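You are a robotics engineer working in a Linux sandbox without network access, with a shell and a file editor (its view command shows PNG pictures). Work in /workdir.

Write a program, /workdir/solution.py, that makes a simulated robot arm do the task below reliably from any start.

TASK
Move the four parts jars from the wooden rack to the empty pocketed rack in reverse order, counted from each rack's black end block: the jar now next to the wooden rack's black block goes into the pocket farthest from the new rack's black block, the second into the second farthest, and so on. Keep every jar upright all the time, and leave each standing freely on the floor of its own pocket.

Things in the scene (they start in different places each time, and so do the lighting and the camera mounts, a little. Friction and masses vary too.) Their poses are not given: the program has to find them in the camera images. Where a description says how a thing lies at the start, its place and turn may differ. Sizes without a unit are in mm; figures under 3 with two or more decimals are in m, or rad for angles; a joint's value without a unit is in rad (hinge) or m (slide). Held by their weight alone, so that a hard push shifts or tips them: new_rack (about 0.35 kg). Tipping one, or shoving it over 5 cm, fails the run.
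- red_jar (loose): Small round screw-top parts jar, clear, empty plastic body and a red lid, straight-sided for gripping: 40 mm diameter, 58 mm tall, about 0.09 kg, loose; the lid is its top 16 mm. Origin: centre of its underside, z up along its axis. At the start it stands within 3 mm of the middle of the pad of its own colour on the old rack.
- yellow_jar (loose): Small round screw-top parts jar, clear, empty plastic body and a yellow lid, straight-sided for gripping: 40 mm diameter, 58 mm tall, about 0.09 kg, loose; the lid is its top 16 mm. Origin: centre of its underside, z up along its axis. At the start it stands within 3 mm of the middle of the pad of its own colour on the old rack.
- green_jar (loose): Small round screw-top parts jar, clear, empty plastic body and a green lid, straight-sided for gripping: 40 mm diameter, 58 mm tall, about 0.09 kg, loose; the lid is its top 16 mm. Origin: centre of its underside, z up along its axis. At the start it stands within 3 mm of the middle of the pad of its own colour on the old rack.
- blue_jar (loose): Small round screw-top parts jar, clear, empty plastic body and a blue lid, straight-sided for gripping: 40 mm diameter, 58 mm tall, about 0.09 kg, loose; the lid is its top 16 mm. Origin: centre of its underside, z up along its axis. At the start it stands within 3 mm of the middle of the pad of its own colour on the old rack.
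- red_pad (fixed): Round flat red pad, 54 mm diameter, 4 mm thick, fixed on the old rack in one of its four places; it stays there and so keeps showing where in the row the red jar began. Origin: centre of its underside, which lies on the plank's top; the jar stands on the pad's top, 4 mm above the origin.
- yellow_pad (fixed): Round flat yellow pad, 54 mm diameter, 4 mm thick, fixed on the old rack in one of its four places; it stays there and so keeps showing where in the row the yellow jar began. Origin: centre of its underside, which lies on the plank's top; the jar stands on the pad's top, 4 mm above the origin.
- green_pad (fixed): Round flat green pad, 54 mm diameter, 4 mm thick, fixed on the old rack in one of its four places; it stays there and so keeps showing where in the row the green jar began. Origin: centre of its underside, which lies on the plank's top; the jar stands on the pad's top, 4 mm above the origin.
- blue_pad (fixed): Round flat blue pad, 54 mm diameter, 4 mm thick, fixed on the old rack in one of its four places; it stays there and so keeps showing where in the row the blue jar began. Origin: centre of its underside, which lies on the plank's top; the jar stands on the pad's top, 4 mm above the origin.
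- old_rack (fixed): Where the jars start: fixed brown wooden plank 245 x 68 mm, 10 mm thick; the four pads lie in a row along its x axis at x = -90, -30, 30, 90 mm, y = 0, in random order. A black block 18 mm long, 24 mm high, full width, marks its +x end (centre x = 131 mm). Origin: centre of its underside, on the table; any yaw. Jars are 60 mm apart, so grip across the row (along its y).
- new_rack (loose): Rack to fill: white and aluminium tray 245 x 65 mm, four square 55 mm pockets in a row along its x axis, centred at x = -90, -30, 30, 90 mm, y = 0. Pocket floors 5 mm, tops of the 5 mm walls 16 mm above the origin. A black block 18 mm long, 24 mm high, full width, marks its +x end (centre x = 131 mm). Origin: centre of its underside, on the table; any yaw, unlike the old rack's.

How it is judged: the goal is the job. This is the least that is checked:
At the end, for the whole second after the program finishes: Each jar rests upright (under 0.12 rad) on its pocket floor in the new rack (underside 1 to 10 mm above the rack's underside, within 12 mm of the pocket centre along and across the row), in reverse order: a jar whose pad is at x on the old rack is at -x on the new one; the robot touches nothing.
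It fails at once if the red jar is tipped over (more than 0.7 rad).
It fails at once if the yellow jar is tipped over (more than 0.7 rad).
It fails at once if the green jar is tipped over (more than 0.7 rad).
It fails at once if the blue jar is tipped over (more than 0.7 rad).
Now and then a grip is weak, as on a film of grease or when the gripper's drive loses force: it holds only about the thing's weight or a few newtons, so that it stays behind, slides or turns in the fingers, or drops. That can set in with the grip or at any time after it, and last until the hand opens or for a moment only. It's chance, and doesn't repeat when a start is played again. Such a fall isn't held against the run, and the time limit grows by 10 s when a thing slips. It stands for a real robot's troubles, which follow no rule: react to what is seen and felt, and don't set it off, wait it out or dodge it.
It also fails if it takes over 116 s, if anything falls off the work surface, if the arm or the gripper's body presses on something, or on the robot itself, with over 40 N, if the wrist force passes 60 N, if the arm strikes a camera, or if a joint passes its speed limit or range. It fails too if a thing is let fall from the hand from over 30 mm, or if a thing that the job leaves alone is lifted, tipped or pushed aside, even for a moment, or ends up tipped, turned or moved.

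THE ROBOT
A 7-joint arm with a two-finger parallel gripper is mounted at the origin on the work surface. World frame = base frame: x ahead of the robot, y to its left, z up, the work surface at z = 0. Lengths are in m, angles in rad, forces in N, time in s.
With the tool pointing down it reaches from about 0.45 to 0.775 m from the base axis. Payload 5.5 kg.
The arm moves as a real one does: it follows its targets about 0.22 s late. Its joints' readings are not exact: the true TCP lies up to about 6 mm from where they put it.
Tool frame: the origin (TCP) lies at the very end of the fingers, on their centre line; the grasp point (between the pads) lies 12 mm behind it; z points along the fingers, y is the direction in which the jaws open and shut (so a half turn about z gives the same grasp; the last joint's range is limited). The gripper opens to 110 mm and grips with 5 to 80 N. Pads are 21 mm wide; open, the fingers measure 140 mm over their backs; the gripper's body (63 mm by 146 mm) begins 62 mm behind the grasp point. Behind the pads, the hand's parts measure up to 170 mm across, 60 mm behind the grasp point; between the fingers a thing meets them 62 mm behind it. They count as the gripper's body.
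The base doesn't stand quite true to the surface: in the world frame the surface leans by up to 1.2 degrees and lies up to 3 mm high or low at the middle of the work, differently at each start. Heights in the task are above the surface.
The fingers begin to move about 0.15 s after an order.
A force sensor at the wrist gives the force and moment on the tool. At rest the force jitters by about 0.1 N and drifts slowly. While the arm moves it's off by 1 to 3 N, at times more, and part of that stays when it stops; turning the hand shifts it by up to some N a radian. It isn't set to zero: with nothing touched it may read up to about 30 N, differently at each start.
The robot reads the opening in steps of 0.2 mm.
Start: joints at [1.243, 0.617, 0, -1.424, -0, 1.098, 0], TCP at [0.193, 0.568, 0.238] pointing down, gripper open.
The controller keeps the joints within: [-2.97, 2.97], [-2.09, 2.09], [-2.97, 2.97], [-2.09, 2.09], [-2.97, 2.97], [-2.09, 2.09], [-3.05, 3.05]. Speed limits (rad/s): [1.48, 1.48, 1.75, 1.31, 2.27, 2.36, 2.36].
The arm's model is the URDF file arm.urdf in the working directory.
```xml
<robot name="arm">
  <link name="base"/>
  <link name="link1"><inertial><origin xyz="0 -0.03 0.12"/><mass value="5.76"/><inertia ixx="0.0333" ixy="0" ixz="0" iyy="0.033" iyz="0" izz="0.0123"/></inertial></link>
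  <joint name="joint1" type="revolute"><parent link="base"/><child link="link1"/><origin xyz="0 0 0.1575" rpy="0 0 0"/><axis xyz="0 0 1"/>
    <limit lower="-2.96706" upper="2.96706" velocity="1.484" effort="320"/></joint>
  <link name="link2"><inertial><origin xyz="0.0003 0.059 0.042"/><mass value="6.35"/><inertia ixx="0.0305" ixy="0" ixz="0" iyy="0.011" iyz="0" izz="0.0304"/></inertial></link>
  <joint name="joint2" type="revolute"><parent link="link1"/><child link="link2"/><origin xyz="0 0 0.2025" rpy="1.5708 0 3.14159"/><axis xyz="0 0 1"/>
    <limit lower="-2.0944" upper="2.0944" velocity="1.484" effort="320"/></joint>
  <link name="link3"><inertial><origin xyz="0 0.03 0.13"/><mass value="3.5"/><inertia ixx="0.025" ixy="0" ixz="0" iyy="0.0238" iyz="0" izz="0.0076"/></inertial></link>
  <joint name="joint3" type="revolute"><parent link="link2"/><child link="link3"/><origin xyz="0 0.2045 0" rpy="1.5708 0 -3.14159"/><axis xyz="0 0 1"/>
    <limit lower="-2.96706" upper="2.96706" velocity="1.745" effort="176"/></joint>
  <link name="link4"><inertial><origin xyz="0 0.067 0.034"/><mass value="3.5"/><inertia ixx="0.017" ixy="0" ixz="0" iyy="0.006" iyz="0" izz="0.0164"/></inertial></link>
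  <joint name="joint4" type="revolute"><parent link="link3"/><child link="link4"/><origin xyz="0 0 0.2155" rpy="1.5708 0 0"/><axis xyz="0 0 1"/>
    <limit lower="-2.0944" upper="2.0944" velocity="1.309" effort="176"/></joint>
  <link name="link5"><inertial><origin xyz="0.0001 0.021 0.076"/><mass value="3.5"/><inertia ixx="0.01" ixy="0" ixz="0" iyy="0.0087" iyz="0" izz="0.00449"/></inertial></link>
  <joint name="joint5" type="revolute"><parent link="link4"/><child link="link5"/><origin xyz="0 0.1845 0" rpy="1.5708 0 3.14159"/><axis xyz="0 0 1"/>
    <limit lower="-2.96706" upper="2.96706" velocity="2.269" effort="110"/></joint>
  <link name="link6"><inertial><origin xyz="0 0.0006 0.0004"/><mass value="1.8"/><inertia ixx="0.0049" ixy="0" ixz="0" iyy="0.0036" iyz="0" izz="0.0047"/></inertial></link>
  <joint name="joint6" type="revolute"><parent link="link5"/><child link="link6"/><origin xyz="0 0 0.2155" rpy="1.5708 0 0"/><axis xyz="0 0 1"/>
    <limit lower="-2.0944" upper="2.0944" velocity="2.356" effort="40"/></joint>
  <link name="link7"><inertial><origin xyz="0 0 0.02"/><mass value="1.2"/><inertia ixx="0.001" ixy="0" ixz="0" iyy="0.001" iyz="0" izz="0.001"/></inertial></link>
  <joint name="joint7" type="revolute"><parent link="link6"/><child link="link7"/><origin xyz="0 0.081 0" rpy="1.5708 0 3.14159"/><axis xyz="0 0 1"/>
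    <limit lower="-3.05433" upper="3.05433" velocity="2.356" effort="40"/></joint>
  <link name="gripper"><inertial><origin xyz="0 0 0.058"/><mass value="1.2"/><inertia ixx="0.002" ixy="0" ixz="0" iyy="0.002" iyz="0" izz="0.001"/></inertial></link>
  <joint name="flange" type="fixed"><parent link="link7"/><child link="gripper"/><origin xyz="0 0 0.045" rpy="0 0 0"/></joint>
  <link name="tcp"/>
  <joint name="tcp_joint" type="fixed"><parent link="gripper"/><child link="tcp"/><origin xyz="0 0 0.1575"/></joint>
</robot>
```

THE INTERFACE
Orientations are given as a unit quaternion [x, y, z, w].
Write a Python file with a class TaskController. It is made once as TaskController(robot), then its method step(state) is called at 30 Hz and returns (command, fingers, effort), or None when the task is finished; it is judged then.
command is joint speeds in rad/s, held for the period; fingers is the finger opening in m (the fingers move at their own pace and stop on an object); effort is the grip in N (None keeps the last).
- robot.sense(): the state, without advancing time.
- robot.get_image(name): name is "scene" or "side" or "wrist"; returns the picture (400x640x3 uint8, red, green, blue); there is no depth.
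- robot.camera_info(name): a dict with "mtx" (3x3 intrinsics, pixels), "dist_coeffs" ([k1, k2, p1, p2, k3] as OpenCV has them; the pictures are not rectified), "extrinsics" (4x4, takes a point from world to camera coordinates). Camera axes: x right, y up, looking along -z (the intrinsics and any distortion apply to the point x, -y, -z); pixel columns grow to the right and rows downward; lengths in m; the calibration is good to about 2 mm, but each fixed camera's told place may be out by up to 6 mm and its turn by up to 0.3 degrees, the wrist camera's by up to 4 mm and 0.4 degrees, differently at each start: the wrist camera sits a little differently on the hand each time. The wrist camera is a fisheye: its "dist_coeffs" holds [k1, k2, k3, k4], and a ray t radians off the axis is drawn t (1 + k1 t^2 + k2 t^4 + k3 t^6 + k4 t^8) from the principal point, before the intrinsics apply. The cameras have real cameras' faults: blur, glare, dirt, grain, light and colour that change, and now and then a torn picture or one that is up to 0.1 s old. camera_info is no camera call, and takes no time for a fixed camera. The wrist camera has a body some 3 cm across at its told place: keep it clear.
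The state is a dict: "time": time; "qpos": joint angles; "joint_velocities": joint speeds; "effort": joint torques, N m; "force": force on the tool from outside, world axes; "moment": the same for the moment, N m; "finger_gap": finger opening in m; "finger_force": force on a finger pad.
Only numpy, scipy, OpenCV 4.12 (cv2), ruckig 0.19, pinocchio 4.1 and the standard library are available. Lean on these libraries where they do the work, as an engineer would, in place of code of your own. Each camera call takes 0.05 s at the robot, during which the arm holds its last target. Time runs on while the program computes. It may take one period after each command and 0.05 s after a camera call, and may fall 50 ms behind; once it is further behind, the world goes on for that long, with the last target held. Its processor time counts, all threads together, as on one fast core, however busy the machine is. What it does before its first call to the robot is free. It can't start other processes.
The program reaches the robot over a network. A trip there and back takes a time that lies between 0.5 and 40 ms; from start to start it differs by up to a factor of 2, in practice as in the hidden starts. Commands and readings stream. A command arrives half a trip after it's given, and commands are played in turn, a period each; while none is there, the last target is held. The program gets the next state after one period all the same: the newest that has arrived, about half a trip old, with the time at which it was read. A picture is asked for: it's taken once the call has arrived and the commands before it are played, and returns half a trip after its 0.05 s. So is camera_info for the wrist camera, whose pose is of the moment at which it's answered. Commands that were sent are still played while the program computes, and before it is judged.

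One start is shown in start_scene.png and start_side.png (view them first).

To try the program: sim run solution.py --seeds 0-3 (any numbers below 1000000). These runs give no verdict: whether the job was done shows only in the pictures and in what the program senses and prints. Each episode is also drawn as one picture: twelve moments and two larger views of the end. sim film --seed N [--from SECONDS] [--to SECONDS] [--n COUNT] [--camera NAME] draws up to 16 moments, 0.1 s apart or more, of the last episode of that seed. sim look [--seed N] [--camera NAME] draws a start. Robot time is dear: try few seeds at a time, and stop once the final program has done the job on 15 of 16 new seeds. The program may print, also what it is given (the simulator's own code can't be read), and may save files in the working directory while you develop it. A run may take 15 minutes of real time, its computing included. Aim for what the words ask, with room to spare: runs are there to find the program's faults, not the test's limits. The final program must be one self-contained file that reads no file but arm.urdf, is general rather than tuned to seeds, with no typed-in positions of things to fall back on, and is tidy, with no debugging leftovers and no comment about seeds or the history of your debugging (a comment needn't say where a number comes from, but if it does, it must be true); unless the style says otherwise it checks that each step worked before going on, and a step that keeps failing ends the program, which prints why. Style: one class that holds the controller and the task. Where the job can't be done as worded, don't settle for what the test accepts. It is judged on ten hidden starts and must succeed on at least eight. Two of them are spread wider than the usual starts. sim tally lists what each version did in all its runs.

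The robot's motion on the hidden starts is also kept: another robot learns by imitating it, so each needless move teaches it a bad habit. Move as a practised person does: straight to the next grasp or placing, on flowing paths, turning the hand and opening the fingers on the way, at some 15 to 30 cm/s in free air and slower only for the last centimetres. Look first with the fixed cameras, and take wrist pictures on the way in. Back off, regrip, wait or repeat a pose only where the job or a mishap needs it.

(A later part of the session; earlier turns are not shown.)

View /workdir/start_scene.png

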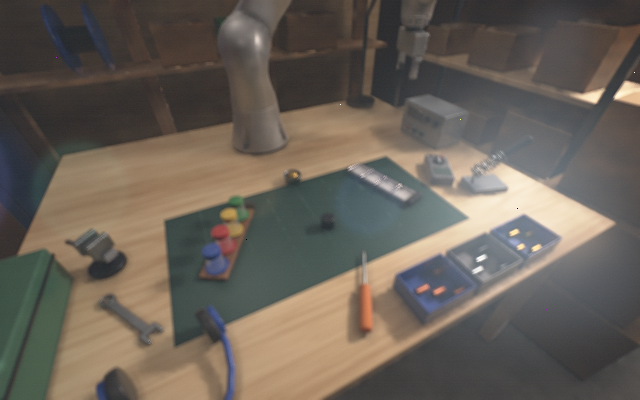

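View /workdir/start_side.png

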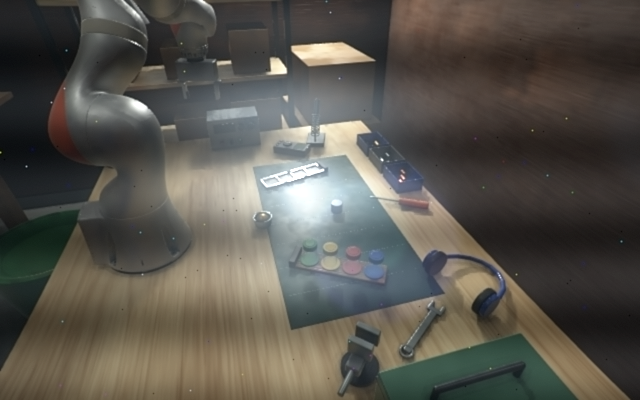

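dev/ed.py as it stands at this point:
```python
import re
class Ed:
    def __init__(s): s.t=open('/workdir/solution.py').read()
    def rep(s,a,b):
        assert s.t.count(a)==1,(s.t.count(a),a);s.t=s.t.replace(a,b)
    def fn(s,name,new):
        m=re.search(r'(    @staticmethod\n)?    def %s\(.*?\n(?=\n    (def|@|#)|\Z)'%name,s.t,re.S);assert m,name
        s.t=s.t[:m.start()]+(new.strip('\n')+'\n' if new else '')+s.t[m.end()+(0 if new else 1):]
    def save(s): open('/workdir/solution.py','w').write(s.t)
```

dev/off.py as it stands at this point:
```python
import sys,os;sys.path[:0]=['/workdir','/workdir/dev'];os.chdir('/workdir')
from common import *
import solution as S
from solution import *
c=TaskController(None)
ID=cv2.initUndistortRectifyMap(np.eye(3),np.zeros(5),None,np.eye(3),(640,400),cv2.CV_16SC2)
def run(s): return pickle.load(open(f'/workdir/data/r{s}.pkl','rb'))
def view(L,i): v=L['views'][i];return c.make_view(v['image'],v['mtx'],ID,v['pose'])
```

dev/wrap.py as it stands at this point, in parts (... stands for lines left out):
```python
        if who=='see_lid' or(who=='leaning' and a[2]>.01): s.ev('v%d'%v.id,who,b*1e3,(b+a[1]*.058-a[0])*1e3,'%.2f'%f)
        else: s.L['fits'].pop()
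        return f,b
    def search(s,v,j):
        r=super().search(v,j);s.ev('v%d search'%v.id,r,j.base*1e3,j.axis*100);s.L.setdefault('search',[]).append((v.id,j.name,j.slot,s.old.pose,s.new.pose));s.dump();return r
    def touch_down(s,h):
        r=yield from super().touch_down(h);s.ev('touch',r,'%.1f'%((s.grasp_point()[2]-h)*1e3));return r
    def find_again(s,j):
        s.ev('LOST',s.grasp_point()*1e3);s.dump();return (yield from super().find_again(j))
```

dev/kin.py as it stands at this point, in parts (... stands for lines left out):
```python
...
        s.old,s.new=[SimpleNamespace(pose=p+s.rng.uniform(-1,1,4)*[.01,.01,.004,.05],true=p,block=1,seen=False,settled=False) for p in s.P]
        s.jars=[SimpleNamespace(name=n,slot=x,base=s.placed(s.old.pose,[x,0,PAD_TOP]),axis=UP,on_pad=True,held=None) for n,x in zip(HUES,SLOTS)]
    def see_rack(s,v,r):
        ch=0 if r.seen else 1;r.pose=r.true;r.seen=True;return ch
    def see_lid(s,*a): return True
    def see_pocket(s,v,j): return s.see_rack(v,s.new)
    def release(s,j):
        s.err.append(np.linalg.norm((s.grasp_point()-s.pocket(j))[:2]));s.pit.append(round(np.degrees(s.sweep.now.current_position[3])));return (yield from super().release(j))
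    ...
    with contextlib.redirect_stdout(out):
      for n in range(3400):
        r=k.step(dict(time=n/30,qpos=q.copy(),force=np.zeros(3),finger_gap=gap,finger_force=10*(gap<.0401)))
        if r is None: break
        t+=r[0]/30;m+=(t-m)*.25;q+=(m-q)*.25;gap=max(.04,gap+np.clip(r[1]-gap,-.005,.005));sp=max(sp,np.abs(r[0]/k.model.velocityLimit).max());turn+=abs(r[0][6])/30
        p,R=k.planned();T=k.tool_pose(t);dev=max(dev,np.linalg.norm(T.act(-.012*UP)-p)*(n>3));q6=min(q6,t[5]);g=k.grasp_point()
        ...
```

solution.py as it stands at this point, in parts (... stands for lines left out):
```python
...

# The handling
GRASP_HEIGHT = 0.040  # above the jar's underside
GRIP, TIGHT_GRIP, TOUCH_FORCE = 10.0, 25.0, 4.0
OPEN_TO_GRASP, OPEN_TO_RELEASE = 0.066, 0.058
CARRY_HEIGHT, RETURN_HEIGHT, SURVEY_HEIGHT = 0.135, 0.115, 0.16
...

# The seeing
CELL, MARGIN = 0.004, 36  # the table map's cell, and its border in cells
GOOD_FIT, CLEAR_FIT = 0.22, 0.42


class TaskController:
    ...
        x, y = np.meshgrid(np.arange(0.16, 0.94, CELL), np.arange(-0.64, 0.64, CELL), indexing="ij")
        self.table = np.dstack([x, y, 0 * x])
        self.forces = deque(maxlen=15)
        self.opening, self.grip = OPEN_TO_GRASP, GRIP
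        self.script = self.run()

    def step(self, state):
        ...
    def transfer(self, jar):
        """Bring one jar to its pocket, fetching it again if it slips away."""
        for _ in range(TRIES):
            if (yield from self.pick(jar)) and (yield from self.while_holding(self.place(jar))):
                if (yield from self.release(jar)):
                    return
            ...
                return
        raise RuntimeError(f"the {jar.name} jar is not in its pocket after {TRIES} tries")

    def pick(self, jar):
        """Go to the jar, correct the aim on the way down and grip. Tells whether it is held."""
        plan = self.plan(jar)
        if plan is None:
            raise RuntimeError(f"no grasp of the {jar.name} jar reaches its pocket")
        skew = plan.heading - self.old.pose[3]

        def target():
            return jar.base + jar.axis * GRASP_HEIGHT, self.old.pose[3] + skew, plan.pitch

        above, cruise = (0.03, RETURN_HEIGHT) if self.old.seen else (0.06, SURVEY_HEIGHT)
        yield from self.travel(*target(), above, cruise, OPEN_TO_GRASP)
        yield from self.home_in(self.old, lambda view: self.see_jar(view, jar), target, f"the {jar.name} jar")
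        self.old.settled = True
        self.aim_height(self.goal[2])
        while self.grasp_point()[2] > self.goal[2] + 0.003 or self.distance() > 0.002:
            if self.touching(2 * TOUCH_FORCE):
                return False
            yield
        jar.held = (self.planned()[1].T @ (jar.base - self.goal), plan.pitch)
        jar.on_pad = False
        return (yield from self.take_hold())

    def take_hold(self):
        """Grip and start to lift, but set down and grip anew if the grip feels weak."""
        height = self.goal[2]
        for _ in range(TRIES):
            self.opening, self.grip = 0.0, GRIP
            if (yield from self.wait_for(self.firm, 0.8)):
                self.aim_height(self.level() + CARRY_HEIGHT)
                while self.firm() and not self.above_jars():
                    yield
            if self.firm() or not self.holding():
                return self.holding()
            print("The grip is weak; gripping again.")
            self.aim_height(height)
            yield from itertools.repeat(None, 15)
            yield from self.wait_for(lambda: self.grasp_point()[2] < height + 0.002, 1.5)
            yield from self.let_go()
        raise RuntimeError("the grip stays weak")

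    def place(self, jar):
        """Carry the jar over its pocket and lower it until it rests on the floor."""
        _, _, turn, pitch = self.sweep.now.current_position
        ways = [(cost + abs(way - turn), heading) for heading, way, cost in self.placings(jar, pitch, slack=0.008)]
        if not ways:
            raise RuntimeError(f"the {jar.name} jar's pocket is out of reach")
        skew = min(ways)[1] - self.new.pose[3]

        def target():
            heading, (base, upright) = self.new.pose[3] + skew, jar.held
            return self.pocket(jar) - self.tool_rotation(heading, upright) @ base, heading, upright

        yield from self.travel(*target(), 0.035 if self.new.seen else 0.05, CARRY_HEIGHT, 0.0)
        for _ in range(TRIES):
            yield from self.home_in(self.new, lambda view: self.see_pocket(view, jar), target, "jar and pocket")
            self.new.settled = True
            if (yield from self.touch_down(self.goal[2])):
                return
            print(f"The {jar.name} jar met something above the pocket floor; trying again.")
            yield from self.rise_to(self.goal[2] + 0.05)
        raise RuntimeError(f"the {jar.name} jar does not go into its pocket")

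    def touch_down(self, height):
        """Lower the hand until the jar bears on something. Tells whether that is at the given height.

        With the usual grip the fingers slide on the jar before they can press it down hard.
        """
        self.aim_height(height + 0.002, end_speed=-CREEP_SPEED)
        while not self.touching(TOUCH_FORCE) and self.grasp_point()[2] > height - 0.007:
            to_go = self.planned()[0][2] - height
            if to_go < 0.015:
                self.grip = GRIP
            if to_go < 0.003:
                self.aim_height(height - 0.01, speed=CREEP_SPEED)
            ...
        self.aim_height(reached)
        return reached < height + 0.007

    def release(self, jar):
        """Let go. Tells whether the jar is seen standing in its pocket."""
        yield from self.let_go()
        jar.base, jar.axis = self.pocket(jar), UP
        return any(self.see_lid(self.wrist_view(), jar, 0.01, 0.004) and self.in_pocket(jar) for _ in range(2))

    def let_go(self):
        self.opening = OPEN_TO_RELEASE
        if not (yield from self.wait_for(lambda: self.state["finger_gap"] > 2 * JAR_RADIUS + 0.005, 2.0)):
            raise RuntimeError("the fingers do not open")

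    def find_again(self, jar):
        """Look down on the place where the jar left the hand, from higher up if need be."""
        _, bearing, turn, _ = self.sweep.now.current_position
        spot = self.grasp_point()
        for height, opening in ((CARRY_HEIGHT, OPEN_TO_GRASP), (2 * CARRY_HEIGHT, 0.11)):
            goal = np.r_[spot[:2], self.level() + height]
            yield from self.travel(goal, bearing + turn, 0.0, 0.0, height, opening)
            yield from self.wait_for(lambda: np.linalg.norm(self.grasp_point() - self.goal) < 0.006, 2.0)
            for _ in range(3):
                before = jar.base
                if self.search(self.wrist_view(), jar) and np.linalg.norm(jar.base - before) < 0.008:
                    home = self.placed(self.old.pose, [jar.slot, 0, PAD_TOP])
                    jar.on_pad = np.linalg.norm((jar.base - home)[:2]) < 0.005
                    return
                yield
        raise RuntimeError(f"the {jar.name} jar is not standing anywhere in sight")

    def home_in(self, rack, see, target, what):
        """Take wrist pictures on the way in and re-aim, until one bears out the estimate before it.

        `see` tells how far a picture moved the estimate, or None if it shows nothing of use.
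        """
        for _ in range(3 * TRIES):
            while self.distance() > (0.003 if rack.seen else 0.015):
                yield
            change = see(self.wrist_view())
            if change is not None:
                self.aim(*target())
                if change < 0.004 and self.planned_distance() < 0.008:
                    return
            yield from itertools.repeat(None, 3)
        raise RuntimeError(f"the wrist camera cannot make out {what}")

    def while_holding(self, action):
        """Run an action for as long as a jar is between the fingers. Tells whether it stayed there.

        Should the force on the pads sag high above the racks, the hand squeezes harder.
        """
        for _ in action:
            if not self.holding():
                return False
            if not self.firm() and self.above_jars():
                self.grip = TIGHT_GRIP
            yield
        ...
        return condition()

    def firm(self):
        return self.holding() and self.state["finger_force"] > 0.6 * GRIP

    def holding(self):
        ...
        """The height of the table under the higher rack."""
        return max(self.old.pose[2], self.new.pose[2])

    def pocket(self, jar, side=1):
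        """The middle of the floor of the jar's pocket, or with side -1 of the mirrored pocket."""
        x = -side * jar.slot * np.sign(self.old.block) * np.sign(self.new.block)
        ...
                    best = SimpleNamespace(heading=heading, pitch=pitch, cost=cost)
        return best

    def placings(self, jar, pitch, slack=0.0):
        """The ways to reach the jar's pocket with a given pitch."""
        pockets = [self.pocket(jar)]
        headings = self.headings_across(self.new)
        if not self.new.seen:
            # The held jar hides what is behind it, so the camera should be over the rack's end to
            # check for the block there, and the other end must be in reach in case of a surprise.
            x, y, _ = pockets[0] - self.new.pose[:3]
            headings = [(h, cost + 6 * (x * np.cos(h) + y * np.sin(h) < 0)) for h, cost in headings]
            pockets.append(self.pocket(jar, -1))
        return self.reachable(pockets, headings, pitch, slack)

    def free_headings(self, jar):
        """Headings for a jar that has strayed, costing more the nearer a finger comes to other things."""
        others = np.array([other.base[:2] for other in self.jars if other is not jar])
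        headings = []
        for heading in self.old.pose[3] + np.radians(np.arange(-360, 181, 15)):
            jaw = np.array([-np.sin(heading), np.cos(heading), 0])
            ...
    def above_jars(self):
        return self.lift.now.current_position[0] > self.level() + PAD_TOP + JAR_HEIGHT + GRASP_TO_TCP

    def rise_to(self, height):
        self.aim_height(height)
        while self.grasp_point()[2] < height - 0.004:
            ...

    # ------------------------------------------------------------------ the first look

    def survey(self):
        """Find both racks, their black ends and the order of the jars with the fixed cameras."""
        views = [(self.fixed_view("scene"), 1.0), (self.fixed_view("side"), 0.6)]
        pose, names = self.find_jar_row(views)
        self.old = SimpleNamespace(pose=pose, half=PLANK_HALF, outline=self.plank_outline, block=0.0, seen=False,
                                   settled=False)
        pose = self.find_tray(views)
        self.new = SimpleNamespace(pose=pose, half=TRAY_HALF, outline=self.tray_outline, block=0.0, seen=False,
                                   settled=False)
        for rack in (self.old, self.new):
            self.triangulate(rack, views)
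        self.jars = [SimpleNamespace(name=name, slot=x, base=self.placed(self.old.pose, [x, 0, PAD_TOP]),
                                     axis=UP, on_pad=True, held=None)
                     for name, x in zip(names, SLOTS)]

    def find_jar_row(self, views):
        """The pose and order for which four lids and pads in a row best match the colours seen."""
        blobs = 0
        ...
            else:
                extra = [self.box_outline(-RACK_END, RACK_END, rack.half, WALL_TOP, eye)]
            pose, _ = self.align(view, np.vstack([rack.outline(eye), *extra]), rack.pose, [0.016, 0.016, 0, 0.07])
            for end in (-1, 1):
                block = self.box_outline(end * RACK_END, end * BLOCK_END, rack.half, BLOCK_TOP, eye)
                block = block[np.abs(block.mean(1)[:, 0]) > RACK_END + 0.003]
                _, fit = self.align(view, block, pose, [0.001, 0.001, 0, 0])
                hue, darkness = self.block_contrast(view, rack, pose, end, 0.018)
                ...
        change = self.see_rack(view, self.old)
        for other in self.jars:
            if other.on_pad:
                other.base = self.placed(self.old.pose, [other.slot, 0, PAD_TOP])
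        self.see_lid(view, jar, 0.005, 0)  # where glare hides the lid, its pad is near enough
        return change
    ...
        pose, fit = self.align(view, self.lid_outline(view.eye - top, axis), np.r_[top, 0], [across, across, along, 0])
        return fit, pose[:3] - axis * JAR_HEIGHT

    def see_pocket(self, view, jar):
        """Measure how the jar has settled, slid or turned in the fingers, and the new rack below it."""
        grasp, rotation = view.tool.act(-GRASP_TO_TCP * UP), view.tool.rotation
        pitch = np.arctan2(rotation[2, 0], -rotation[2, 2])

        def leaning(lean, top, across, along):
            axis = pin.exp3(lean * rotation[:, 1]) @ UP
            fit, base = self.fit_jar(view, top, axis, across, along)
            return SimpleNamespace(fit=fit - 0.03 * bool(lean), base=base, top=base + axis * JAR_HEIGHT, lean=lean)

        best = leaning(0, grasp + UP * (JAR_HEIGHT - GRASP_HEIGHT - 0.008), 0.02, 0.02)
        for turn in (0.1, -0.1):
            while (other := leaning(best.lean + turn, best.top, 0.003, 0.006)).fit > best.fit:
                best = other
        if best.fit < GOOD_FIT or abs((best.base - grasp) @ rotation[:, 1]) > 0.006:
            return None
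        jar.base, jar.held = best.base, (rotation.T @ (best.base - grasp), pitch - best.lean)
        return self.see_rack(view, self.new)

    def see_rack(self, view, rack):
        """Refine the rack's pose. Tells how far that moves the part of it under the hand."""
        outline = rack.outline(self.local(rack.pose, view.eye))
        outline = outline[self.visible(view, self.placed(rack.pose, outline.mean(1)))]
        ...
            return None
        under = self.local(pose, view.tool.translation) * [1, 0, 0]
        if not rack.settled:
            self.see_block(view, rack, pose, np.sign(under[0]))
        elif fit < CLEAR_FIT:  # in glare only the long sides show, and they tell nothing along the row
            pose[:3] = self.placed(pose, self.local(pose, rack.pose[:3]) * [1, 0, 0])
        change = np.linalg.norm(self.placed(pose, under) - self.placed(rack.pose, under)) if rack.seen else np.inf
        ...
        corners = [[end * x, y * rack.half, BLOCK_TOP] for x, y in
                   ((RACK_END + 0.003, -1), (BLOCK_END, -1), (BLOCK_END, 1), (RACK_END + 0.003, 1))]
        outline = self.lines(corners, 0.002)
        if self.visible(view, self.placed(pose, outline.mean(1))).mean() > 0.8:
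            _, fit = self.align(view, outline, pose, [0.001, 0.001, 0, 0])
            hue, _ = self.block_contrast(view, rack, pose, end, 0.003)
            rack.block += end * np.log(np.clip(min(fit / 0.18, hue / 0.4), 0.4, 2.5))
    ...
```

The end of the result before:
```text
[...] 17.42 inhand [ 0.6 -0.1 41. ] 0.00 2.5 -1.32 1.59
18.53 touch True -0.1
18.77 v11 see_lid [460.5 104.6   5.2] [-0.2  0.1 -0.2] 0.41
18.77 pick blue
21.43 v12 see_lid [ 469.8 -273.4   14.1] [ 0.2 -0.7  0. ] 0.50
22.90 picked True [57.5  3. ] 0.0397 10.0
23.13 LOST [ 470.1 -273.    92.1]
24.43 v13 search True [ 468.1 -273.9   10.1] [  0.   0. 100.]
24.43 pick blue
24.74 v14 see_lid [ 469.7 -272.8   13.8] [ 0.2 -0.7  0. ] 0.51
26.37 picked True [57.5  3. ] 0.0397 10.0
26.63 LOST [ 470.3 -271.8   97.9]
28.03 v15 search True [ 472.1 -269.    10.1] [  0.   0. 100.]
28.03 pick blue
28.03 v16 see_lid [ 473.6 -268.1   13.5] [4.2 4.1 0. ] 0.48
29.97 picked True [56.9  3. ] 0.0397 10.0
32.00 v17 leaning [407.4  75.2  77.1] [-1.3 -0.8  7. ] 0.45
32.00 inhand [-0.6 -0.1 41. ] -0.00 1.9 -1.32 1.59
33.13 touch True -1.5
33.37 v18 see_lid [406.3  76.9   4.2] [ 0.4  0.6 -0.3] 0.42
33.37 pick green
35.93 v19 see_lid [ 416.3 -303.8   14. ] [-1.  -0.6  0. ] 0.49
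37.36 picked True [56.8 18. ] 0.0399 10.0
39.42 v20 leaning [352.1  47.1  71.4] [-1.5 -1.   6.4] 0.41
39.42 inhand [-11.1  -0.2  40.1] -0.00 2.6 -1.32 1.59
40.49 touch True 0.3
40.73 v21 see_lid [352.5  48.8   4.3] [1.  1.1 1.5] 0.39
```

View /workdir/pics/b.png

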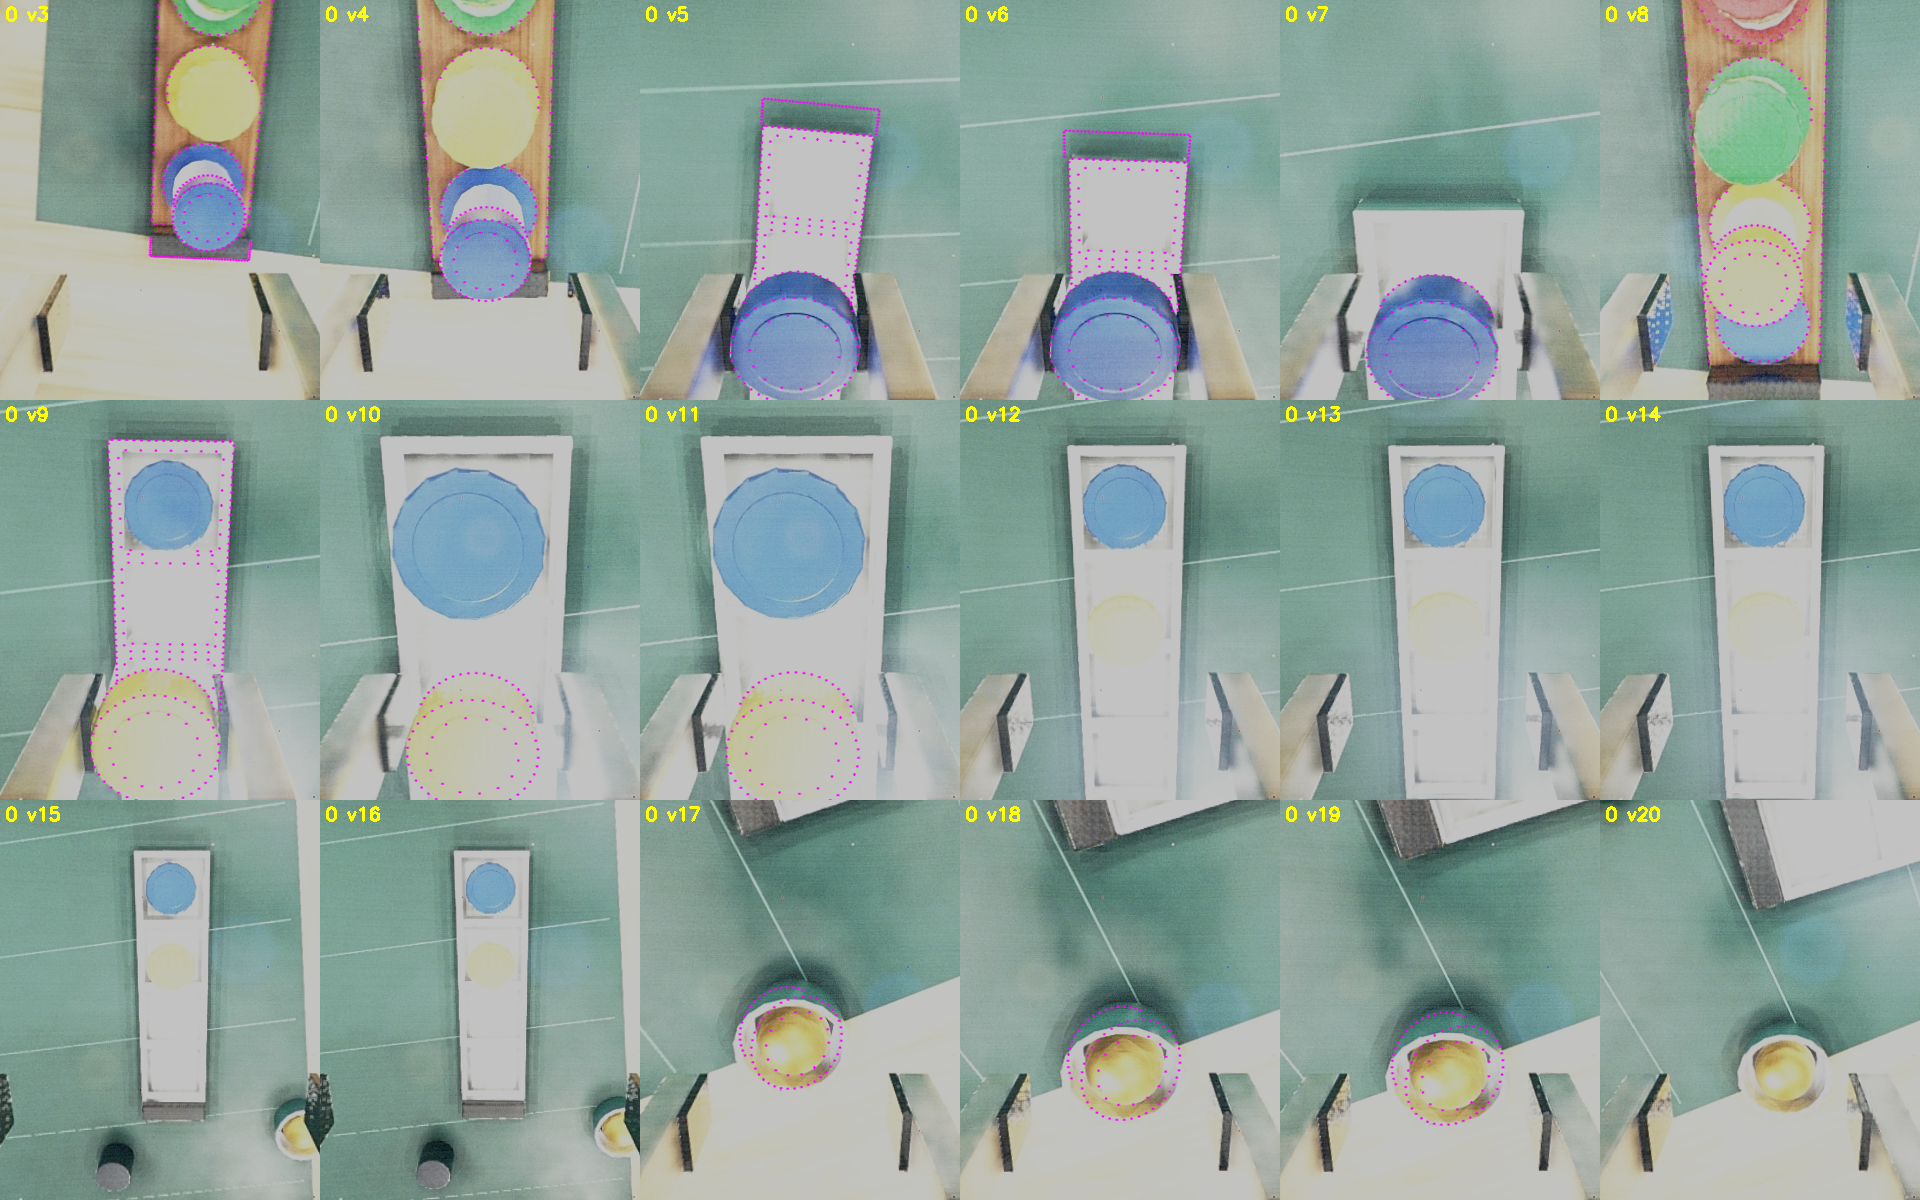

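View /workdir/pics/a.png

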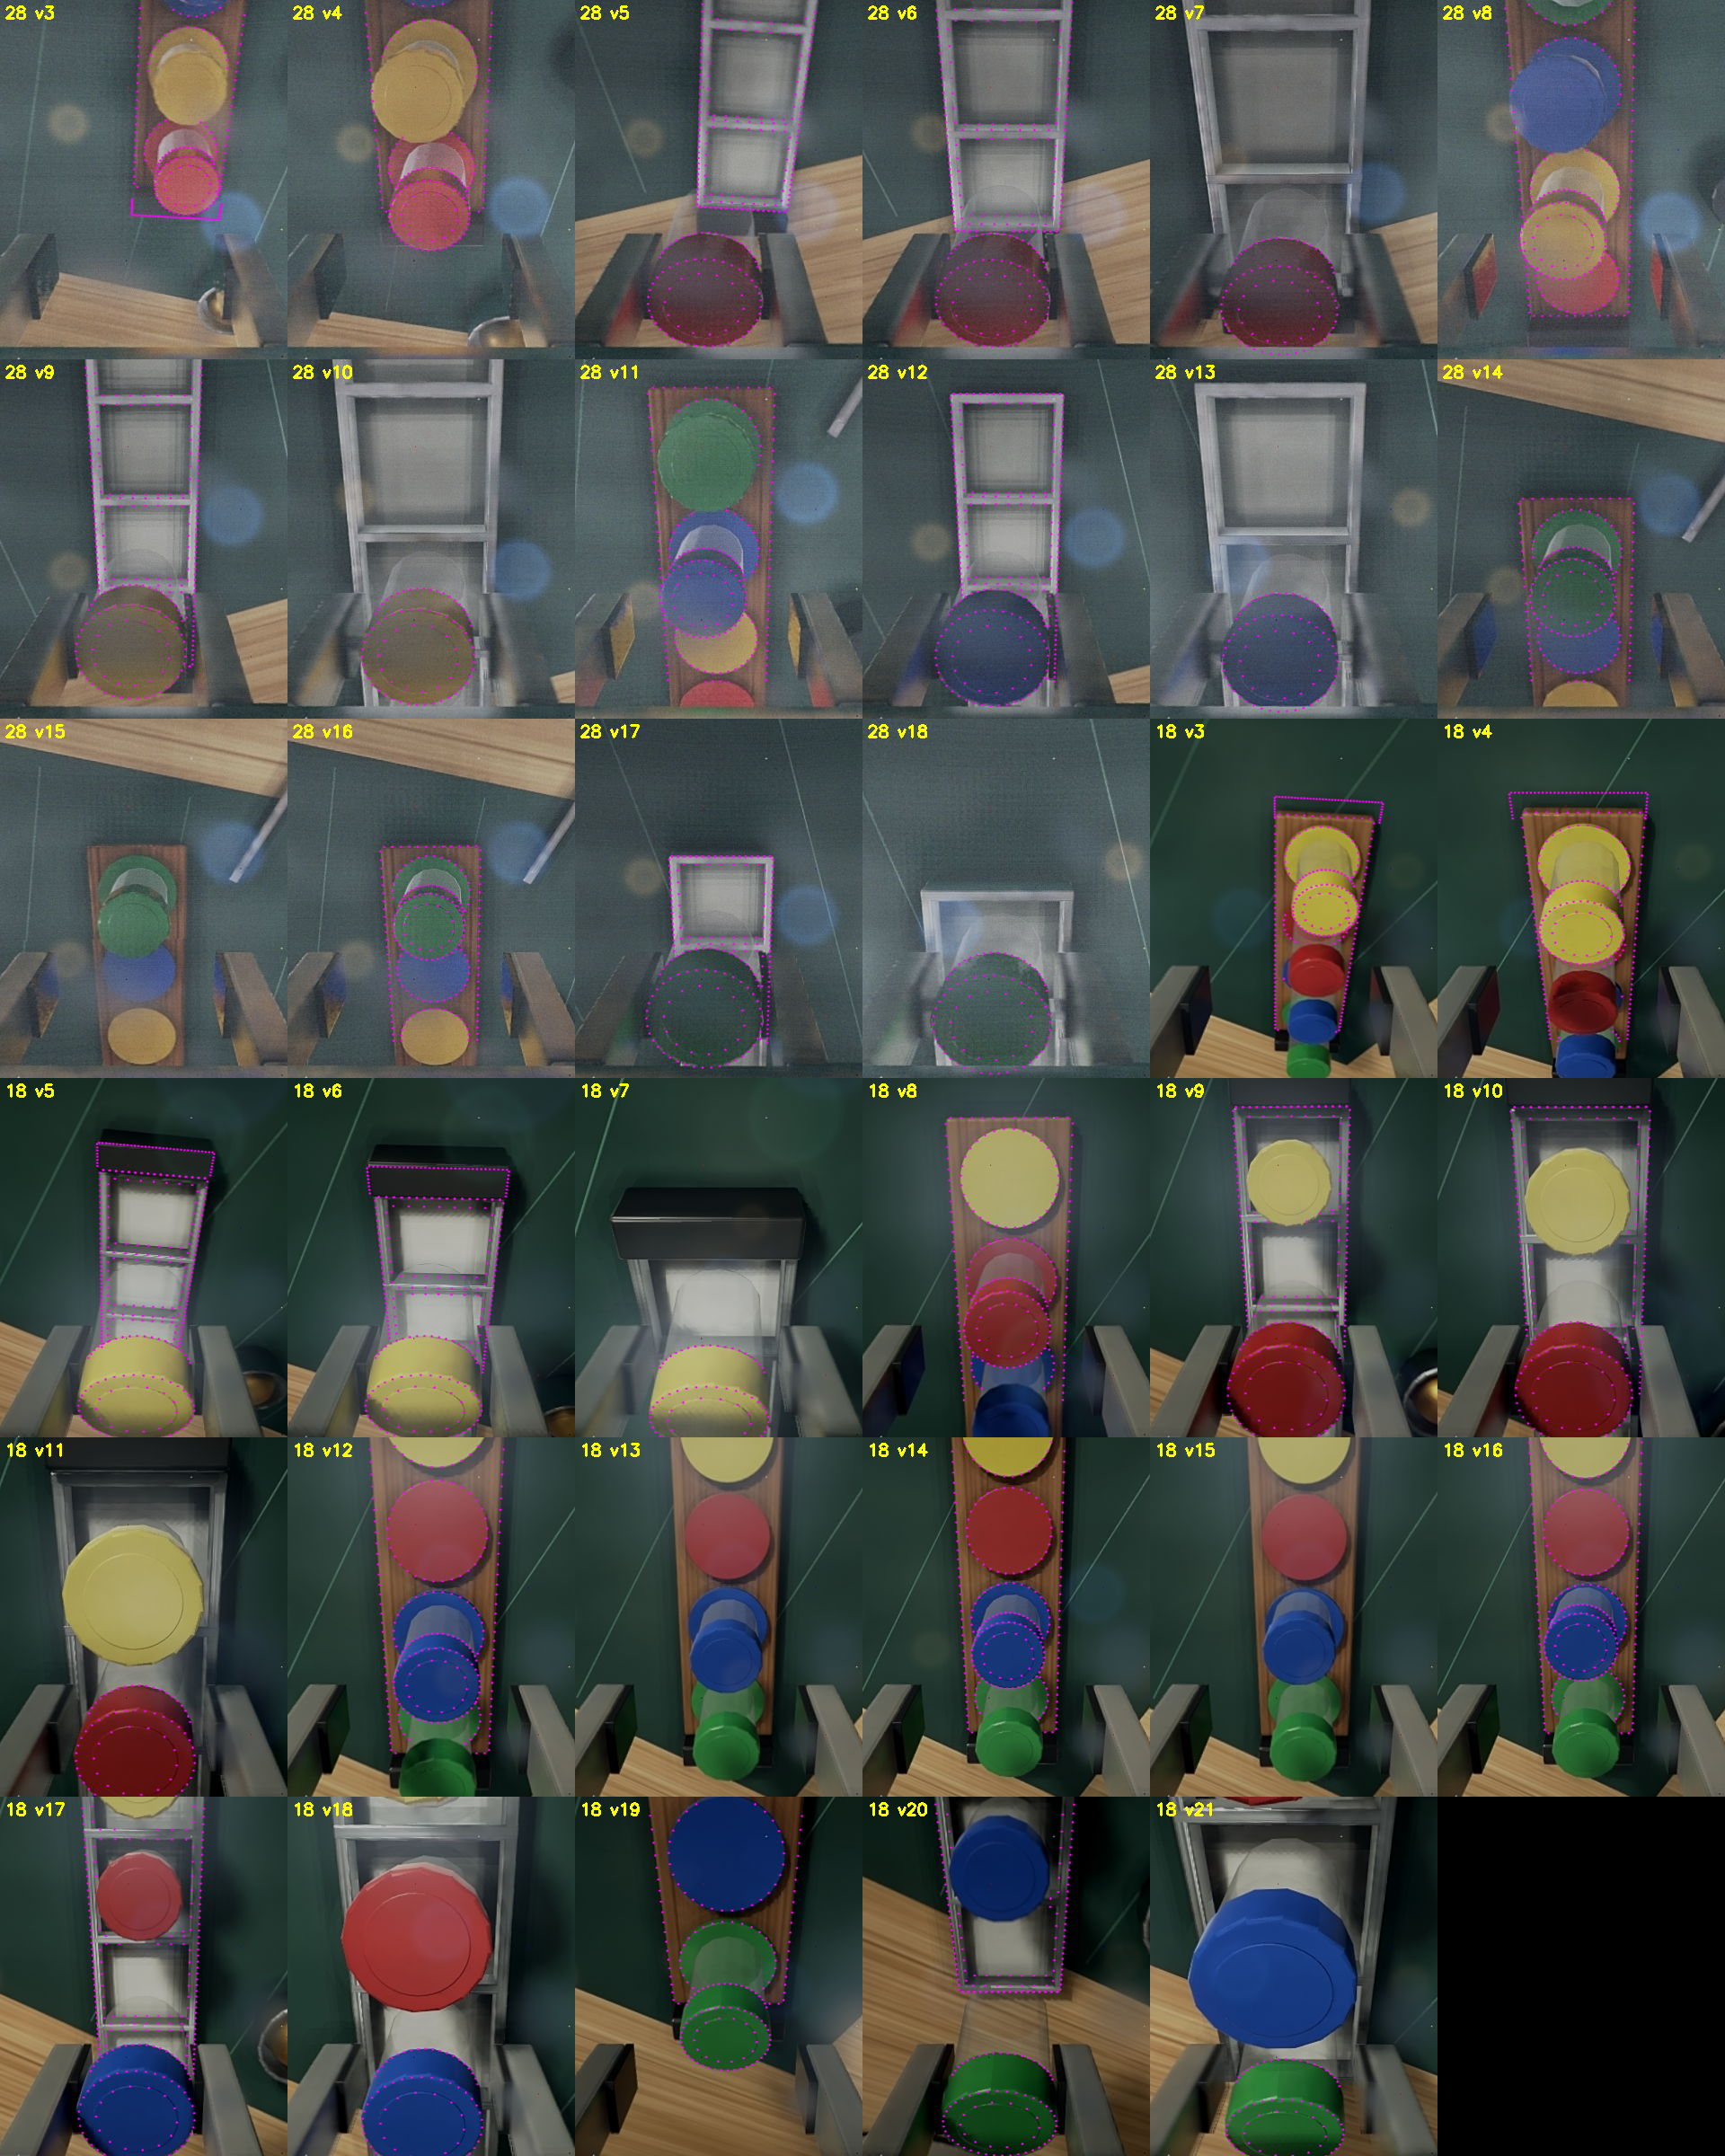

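```bash
cd /workdir/dev; python - <<'E'
from ed import *
e=Ed()
e.rep("GRIP, TIGHT_GRIP, TOUCH_FORCE = 10.0, 25.0, 4.0","CARRY_GRIP, LIGHT_GRIP, TOUCH_FORCE = 20.0, 8.0, 4.0")
e.rep("TRIES = 4","TRIES = 5")
e.rep("GOOD_FIT, CLEAR_FIT = 0.22, 0.42","GOOD_FIT, CLEAR_FIT = 0.22, 0.42\nLIKELY, CERTAIN = 0.3, 1.0  # weights of evidence for which end of a rack has the block")
e.rep("OPEN_TO_GRASP, GRIP\n","OPEN_TO_GRASP, CARRY_GRIP\n")
e.fn('pick','''
    def pick(self, jar):
        """Go to the jar, correct the aim on the way down and grip. Tells whether it is held."""
        yield from self.reach_for(jar)
        if self.in_doubt(self.old):
            yield from self.compare_ends(self.old, SURVEY_HEIGHT)
            yield from self.reach_for(jar)
        self.old.settled = True
        self.aim_height(self.goal[2])
        while self.grasp_point()[2] > self.goal[2] + 0.003 or self.distance() > 0.002:
            if self.touching(2 * TOUCH_FORCE):
                return False
            yield
        jar.in_hand, jar.pitch = self.planned()[1].T @ (jar.base - self.goal), self.sweep.now.target_position[3]
        jar.on_pad = False
        return (yield from self.take_hold())

    def reach_for(self, jar):
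        plan = self.plan(jar)
        if plan is None:
            raise RuntimeError(f"no grasp of the {jar.name} jar reaches its pocket")
        skew = plan.heading - self.old.pose[3]

        def target():
            return jar.base + jar.axis * GRASP_HEIGHT, self.old.pose[3] + skew, plan.pitch

        above, cruise = (0.035, RETURN_HEIGHT) if self.old.seen else (0.06, SURVEY_HEIGHT)
        yield from self.travel(*target(), above, cruise, OPEN_TO_GRASP)
        yield from self.home_in(self.old, lambda view: self.see_jar(view, jar), target, f"the {jar.name} jar")
''')
e.fn('take_hold','''
    def take_hold(self):
        """Grip and start to lift, but set down and grip anew if the grip feels weak.

        The lift is only called off so early that a sliding jar cannot leave the fingers.
        """
        height = self.goal[2]
        for _ in range(TRIES):
            self.opening, self.grip = 0.0, CARRY_GRIP
            if (yield from self.wait_for(self.firm, 0.6)):
                self.aim_height(self.level() + CARRY_HEIGHT)
                while self.firm() and self.planned()[0][2] < height + 0.025:
                    yield
            if self.firm() or not self.holding():
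                return self.holding()
            print("The grip is weak; gripping again.")
            self.grip = LIGHT_GRIP
            self.arrest_lift()
            self.aim_height(height)
            yield from itertools.repeat(None, 10)
            yield from self.wait_for(lambda: self.grasp_point()[2] < height + 0.002, 1.5)
            yield from self.let_go()
        raise RuntimeError("the grip stays weak")
''')
e.fn('place','''
    def place(self, jar):
        """Carry the jar over its pocket and lower it until it rests on the floor."""
        _, _, turn, pitch = self.sweep.now.current_position
        ways = [(cost + abs(way - turn), heading) for heading, way, cost in self.placings(jar, pitch, slack=0.008)]
        if not ways:
            raise RuntimeError(f"the {jar.name} jar's pocket is out of reach")
        skew = min(ways)[1] - self.new.pose[3]

        def target():
            heading = self.new.pose[3] + skew
            return self.pocket(jar) - self.tool_rotation(heading, jar.pitch) @ jar.in_hand, heading, jar.pitch

        yield from self.travel(*target(), 0.035 if self.new.seen else 0.05, CARRY_HEIGHT, 0.0)
        for _ in range(TRIES):
            yield from self.home_in(self.new, lambda view: self.see_pocket(view, jar), target, "the new rack")
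            if self.in_doubt(self.new):
                yield from self.compare_ends(self.new, CARRY_HEIGHT)
                yield from self.travel(*target(), 0.035, CARRY_HEIGHT, 0.0)
                continue
            self.new.settled = True
            if (yield from self.touch_down(self.goal[2])):
                return
            print(f"The {jar.name} jar met something above the pocket floor; trying again.")
            yield from self.rise_to(self.goal[2] + 0.05)
        raise RuntimeError(f"the {jar.name} jar does not go into its pocket")
''')
e.rep("With the usual grip the fingers slide on the jar before they can press it down hard.","The grip is eased on the way, so that the fingers slide on the jar rather than press it down.")
e.rep("            if to_go < 0.015:\n                self.grip = GRIP","            if to_go < 0.008:\n                self.grip = LIGHT_GRIP")
e.fn('release','''
    def release(self, jar):
        """Let go. Tells whether the jar stands in its pocket: by sight, or in glare by the touch felt."""
        felt = self.touching(TOUCH_FORCE)
        yield from self.let_go()
        jar.base, jar.axis = self.pocket(jar), UP
        return self.in_pocket(jar) if self.see_lid(self.wrist_view(), jar, 0.008, 0.003) else felt
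''')
e.fn('find_again','''
    def find_again(self, jar):
        """Look down on the place where the jar left the hand, from higher up if need be."""
        _, bearing, turn, pitch = self.sweep.now.current_position
        spot = self.grasp_point()
        if self.planned()[0][2] < spot[2]:
            self.arrest_lift(LIFT_SPEED)  # shut fingers must not come down on the jar
        for height, opening in ((CARRY_HEIGHT, OPEN_TO_GRASP), (0.22, 0.11)):
            self.opening = opening
            yield from self.travel(np.r_[spot[:2], self.level() + height], bearing + turn, pitch, 0.0, height, opening)
            yield from self.arrive()
            for _ in range(3):
                before = jar.base
                if self.search(self.wrist_view(), jar, spot) and np.linalg.norm(jar.base - before) < 0.008:
                    jar.on_pad = np.linalg.norm((jar.base - self.pad(jar))[:2]) < 0.005
                    return
                yield
        raise RuntimeError(f"the {jar.name} jar is not standing anywhere in sight")

    def compare_ends(self, rack, height):
        """Settle where the block is by looking across the rack, which shows both ends at once."""
        print("It is not clear which end has the black block; taking a better look.")
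        _, bearing, turn, pitch = self.sweep.now.current_position
        goal = np.r_[rack.pose[:2], self.level() + height]
        yield from self.travel(goal, bearing + turn - np.copysign(np.pi / 2, turn), pitch, 0.0, height, self.opening)
        yield from self.arrive()
        for _ in range(3):
            self.see_rack(self.wrist_view(), rack)
        rack.settled = True

    @staticmethod
    def in_doubt(rack):
        return not (rack.settled or abs(rack.block) > CERTAIN or rack.block * rack.first_guess > LIKELY)
''')
e.fn('while_holding','''
    def while_holding(self, action):
        """Run an action for as long as a jar is between the fingers. Tells whether it stayed there."""
        for _ in action:
            yield
            if not self.holding():
                return False
        return True
''')
e.rep("0.6 * GRIP","0.7 * CARRY_GRIP")
e.rep('''    def pocket(self, jar, side=1):''','''    def pad(self, jar):
        return self.placed(self.old.pose, [jar.slot, 0, PAD_TOP])

    def pocket(self, jar, side=1):''')
e.rep("other.base = self.placed(self.old.pose, [other.slot, 0, PAD_TOP])","other.base = self.pad(other)")
e.fn('placings','''
    def placings(self, jar, pitch, slack=0.0):
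        """The ways to reach the jar's pocket with a given pitch.

        While a block's end is in doubt the mirrored pocket must be in reach too. To check the new
        rack's block the camera should be over that rack's end, or the held jar hides it.
        """
        pockets = [self.pocket(jar)]
        if self.in_doubt(self.old) or self.in_doubt(self.new):
            pockets.append(self.pocket(jar, -1))
        blind = 0 if self.new.settled else 4 if self.in_doubt(self.new) else 0.5
        x, y, _ = pockets[0] - self.new.pose[:3]
        headings = [(heading, cost + blind * (x * np.cos(heading) + y * np.sin(heading) < 0))
                    for heading, cost in self.headings_across(self.new)]
        return self.reachable(pockets, headings, pitch, slack)
''')
e.rep('''    def rise_to(''','''    def arrive(self):
        yield from self.wait_for(lambda: np.linalg.norm(self.grasp_point() - self.goal) < 0.005, 2.0)

    def arrest_lift(self, speed=0.0):
        """Restart the height generator where the hand is, so that the hand does not run on."""
        now = self.lift.now
        now.current_position, now.current_velocity, now.current_acceleration = [self.grasp_point()[2]], [speed], [0.0]

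    def rise_to(''')
e.fn('survey','''
    def survey(self):
        """Find both racks, their black ends and the order of the jars with the fixed cameras."""
        views = [(self.fixed_view("scene"), 1.0), (self.fixed_view("side"), 0.6)]  # each with its weight
        pose, names = self.find_jar_row(views)
        self.old = SimpleNamespace(pose=pose, half=PLANK_HALF, outline=self.plank_outline)
        self.new = SimpleNamespace(pose=self.find_tray(views), half=TRAY_HALF, outline=self.tray_outline)
        for rack in (self.old, self.new):
            rack.block = 0.0  # evidence that the block is at the pose's +x end rather than at -x
            rack.seen = rack.settled = False  # seen by the wrist camera; block's end decided
            self.triangulate(rack, views)
            rack.first_guess = np.sign(rack.block)
        self.jars = [SimpleNamespace(name=name, slot=x, axis=UP, on_pad=True) for name, x in zip(names, SLOTS)]
        for jar in self.jars:
            jar.base = self.pad(jar)
''')
e.fn('see_pocket','''
    def see_pocket(self, view, jar):
        """Measure how the jar has settled, slid or turned in the fingers, and the new rack below it."""
        grasp, rotation = view.tool.act(-GRASP_TO_TCP * UP), view.tool.rotation
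        pitch = np.arctan2(rotation[2, 0], -rotation[2, 2])

        def leaning(lean, top, span, handicap):
            axis = pin.exp3(lean * rotation[:, 1]) @ UP
            fit, base = self.fit_jar(view, top, axis, span, span)
            return SimpleNamespace(fit=fit - handicap, base=base, top=base + axis * JAR_HEIGHT, lean=lean)

        jar.base = grasp + rotation @ jar.in_hand
        top = grasp + UP * (JAR_HEIGHT - GRASP_HEIGHT)
        best = max(leaning(0, top, 0.004, 0), leaning(0, top - UP * 0.01, 0.02, 0.03), key=lambda way: way.fit)
        for turn in (0.1, -0.1):
            while (other := leaning(best.lean + turn, best.top, 0.004, 0.06)).fit > best.fit:
                best = other
        if best.fit > GOOD_FIT and abs((best.base - grasp) @ rotation[:, 1]) < 0.006:
            jar.base, jar.in_hand, jar.pitch = best.base, rotation.T @ (best.base - grasp), pitch - best.lean
        return self.see_rack(view, self.new)
''')
e.rep('''            self.see_block(view, rack, pose, np.sign(under[0]))
''','''            for end in (-1, 1):
                self.see_block(view, rack, pose, end)
''')
e.rep('''        if self.visible(view, self.placed(pose, outline.mean(1))).mean() > 0.8:
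            _, fit = self.align(view, outline, pose,''','''        clear = self.visible(view, self.placed(pose, outline.mean(1)))
        if clear.mean() > 0.7:
            _, fit = self.align(view, outline[clear], pose,''')
e.fn('search','''
    def search(self, view, jar, spot):
        """Find a jar near a spot, standing or leaning on a rack's edge. Tells whether it was found."""
        colour = self.colourfulness(view.image)[..., list(HUES).index(jar.name)]
        blobs = cv2.GaussianBlur(colour, (0, 0), 12)
        peaks = np.argwhere((blobs == cv2.dilate(blobs, np.ones((41, 41)))) & (blobs > 0))
        rays = [np.linalg.solve(view.matrix[:, :3], [column, row, 1])
                for row, column in sorted(peaks, key=lambda peak: -blobs[tuple(peak)])]
        height = self.level() + JAR_HEIGHT + 0.006
        tops = [np.r_[spot[:2], height]] + [view.eye + ray * (height - view.eye[2]) / ray[2] for ray in rays]
        leaning = [pin.rpy.rpyToMatrix(0.0, lean, way) @ UP
                   for lean in (0.25, 0.5) for way in np.radians(np.arange(0, 360, 45))]
        best = GOOD_FIT
        for top in [top for top in tops if np.linalg.norm((top - spot)[:2]) < 0.15][:4]:
            by_rack = any((np.abs(self.local(rack.pose, top)[:2]) < [BLOCK_END + 0.04, rack.half + 0.04]).all()
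                          for rack in (self.old, self.new))
            for axis in [UP] + leaning * by_rack:
                fit, base = self.fit_jar(view, top, axis, 0.025, 0.01)
                fit -= 0 if axis is UP else 0.06
                if fit > best and self.is_lid(view, colour, jar, base + axis * JAR_HEIGHT):
                    best, jar.base, jar.axis = fit, base, axis
                if best > CLEAR_FIT and jar.axis is UP:
                    return True
        return best > GOOD_FIT

    def is_lid(self, view, colour, jar, top):
        """Whether a disc at this point has the jar's colour all over and is not just the jar's pad."""
        pixels = self.project(view, np.stack([self.arc(top, share * LID_RIM)[:, 0] for share in (0.4, 0.8)]))
        values = cv2.remap(colour, np.float32(pixels), None, cv2.INTER_LINEAR)
        off_pad = np.linalg.norm(self.project(view, top) - self.project(view, self.pad(jar))) > 12
        return off_pad and np.percentile(values, 15) > 0.4 * np.percentile(values, 85)
''')
e.save()
w=open('wrap.py').read()
w=w.replace("j.held[0]","j.in_hand").replace("j.held[1]","j.pitch").replace("def search(s,v,j):","def search(s,v,j,p):").replace("search(v,j)","search(v,j,p)").replace("s.old.pose,s.new.pose))","s.old.pose,s.new.pose,p))").replace("a[2]>.01","a[2]<.01 and a[1][2]>.9999")
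w=w.replace("        if r is None:","        if s.touching(40): s.dump()\n        if r is None:")
w+='''    def arrest_lift(s,*a):
        s.ev('ARREST');super().arrest_lift(*a)
'''
open('wrap.py','w').write(w)
k=open('kin.py').read().replace("block=1,","block=s.rng.choice([.1,1]),first_guess=1,").replace("r.pose=r.true;","r.pose=r.true;r.block+=s.rng.choice([.01,.5]);");open('kin.py','w').write(k)
E
OMP_NUM_THREADS=1 python kin.py | grep -e BAD -e rror
cat > t8.py <<'E'
from off import *
import time
for s in map(int,sys.argv[1:]):
    L=run(s)
    for i,name,slot,o,n,*p in L.get('search',[]):
        c.old=SimpleNamespace(pose=o,half=.034);c.new=SimpleNamespace(pose=n,half=.0325);v=view(L,i);P=L['views'][i]['pose'];spot=p[0] if p else (P@[-.0103,-.037,-.145,1])[:3]
        j=SimpleNamespace(name=name,slot=slot,base=None,axis=UP);t=time.time();print(s,i,name,c.search(v,j,spot),j.base,j.axis,spot,'%.2f'%(time.time()-t))
E
OMP_NUM_THREADS=1 python t8.py 0 5 18 26 28
```

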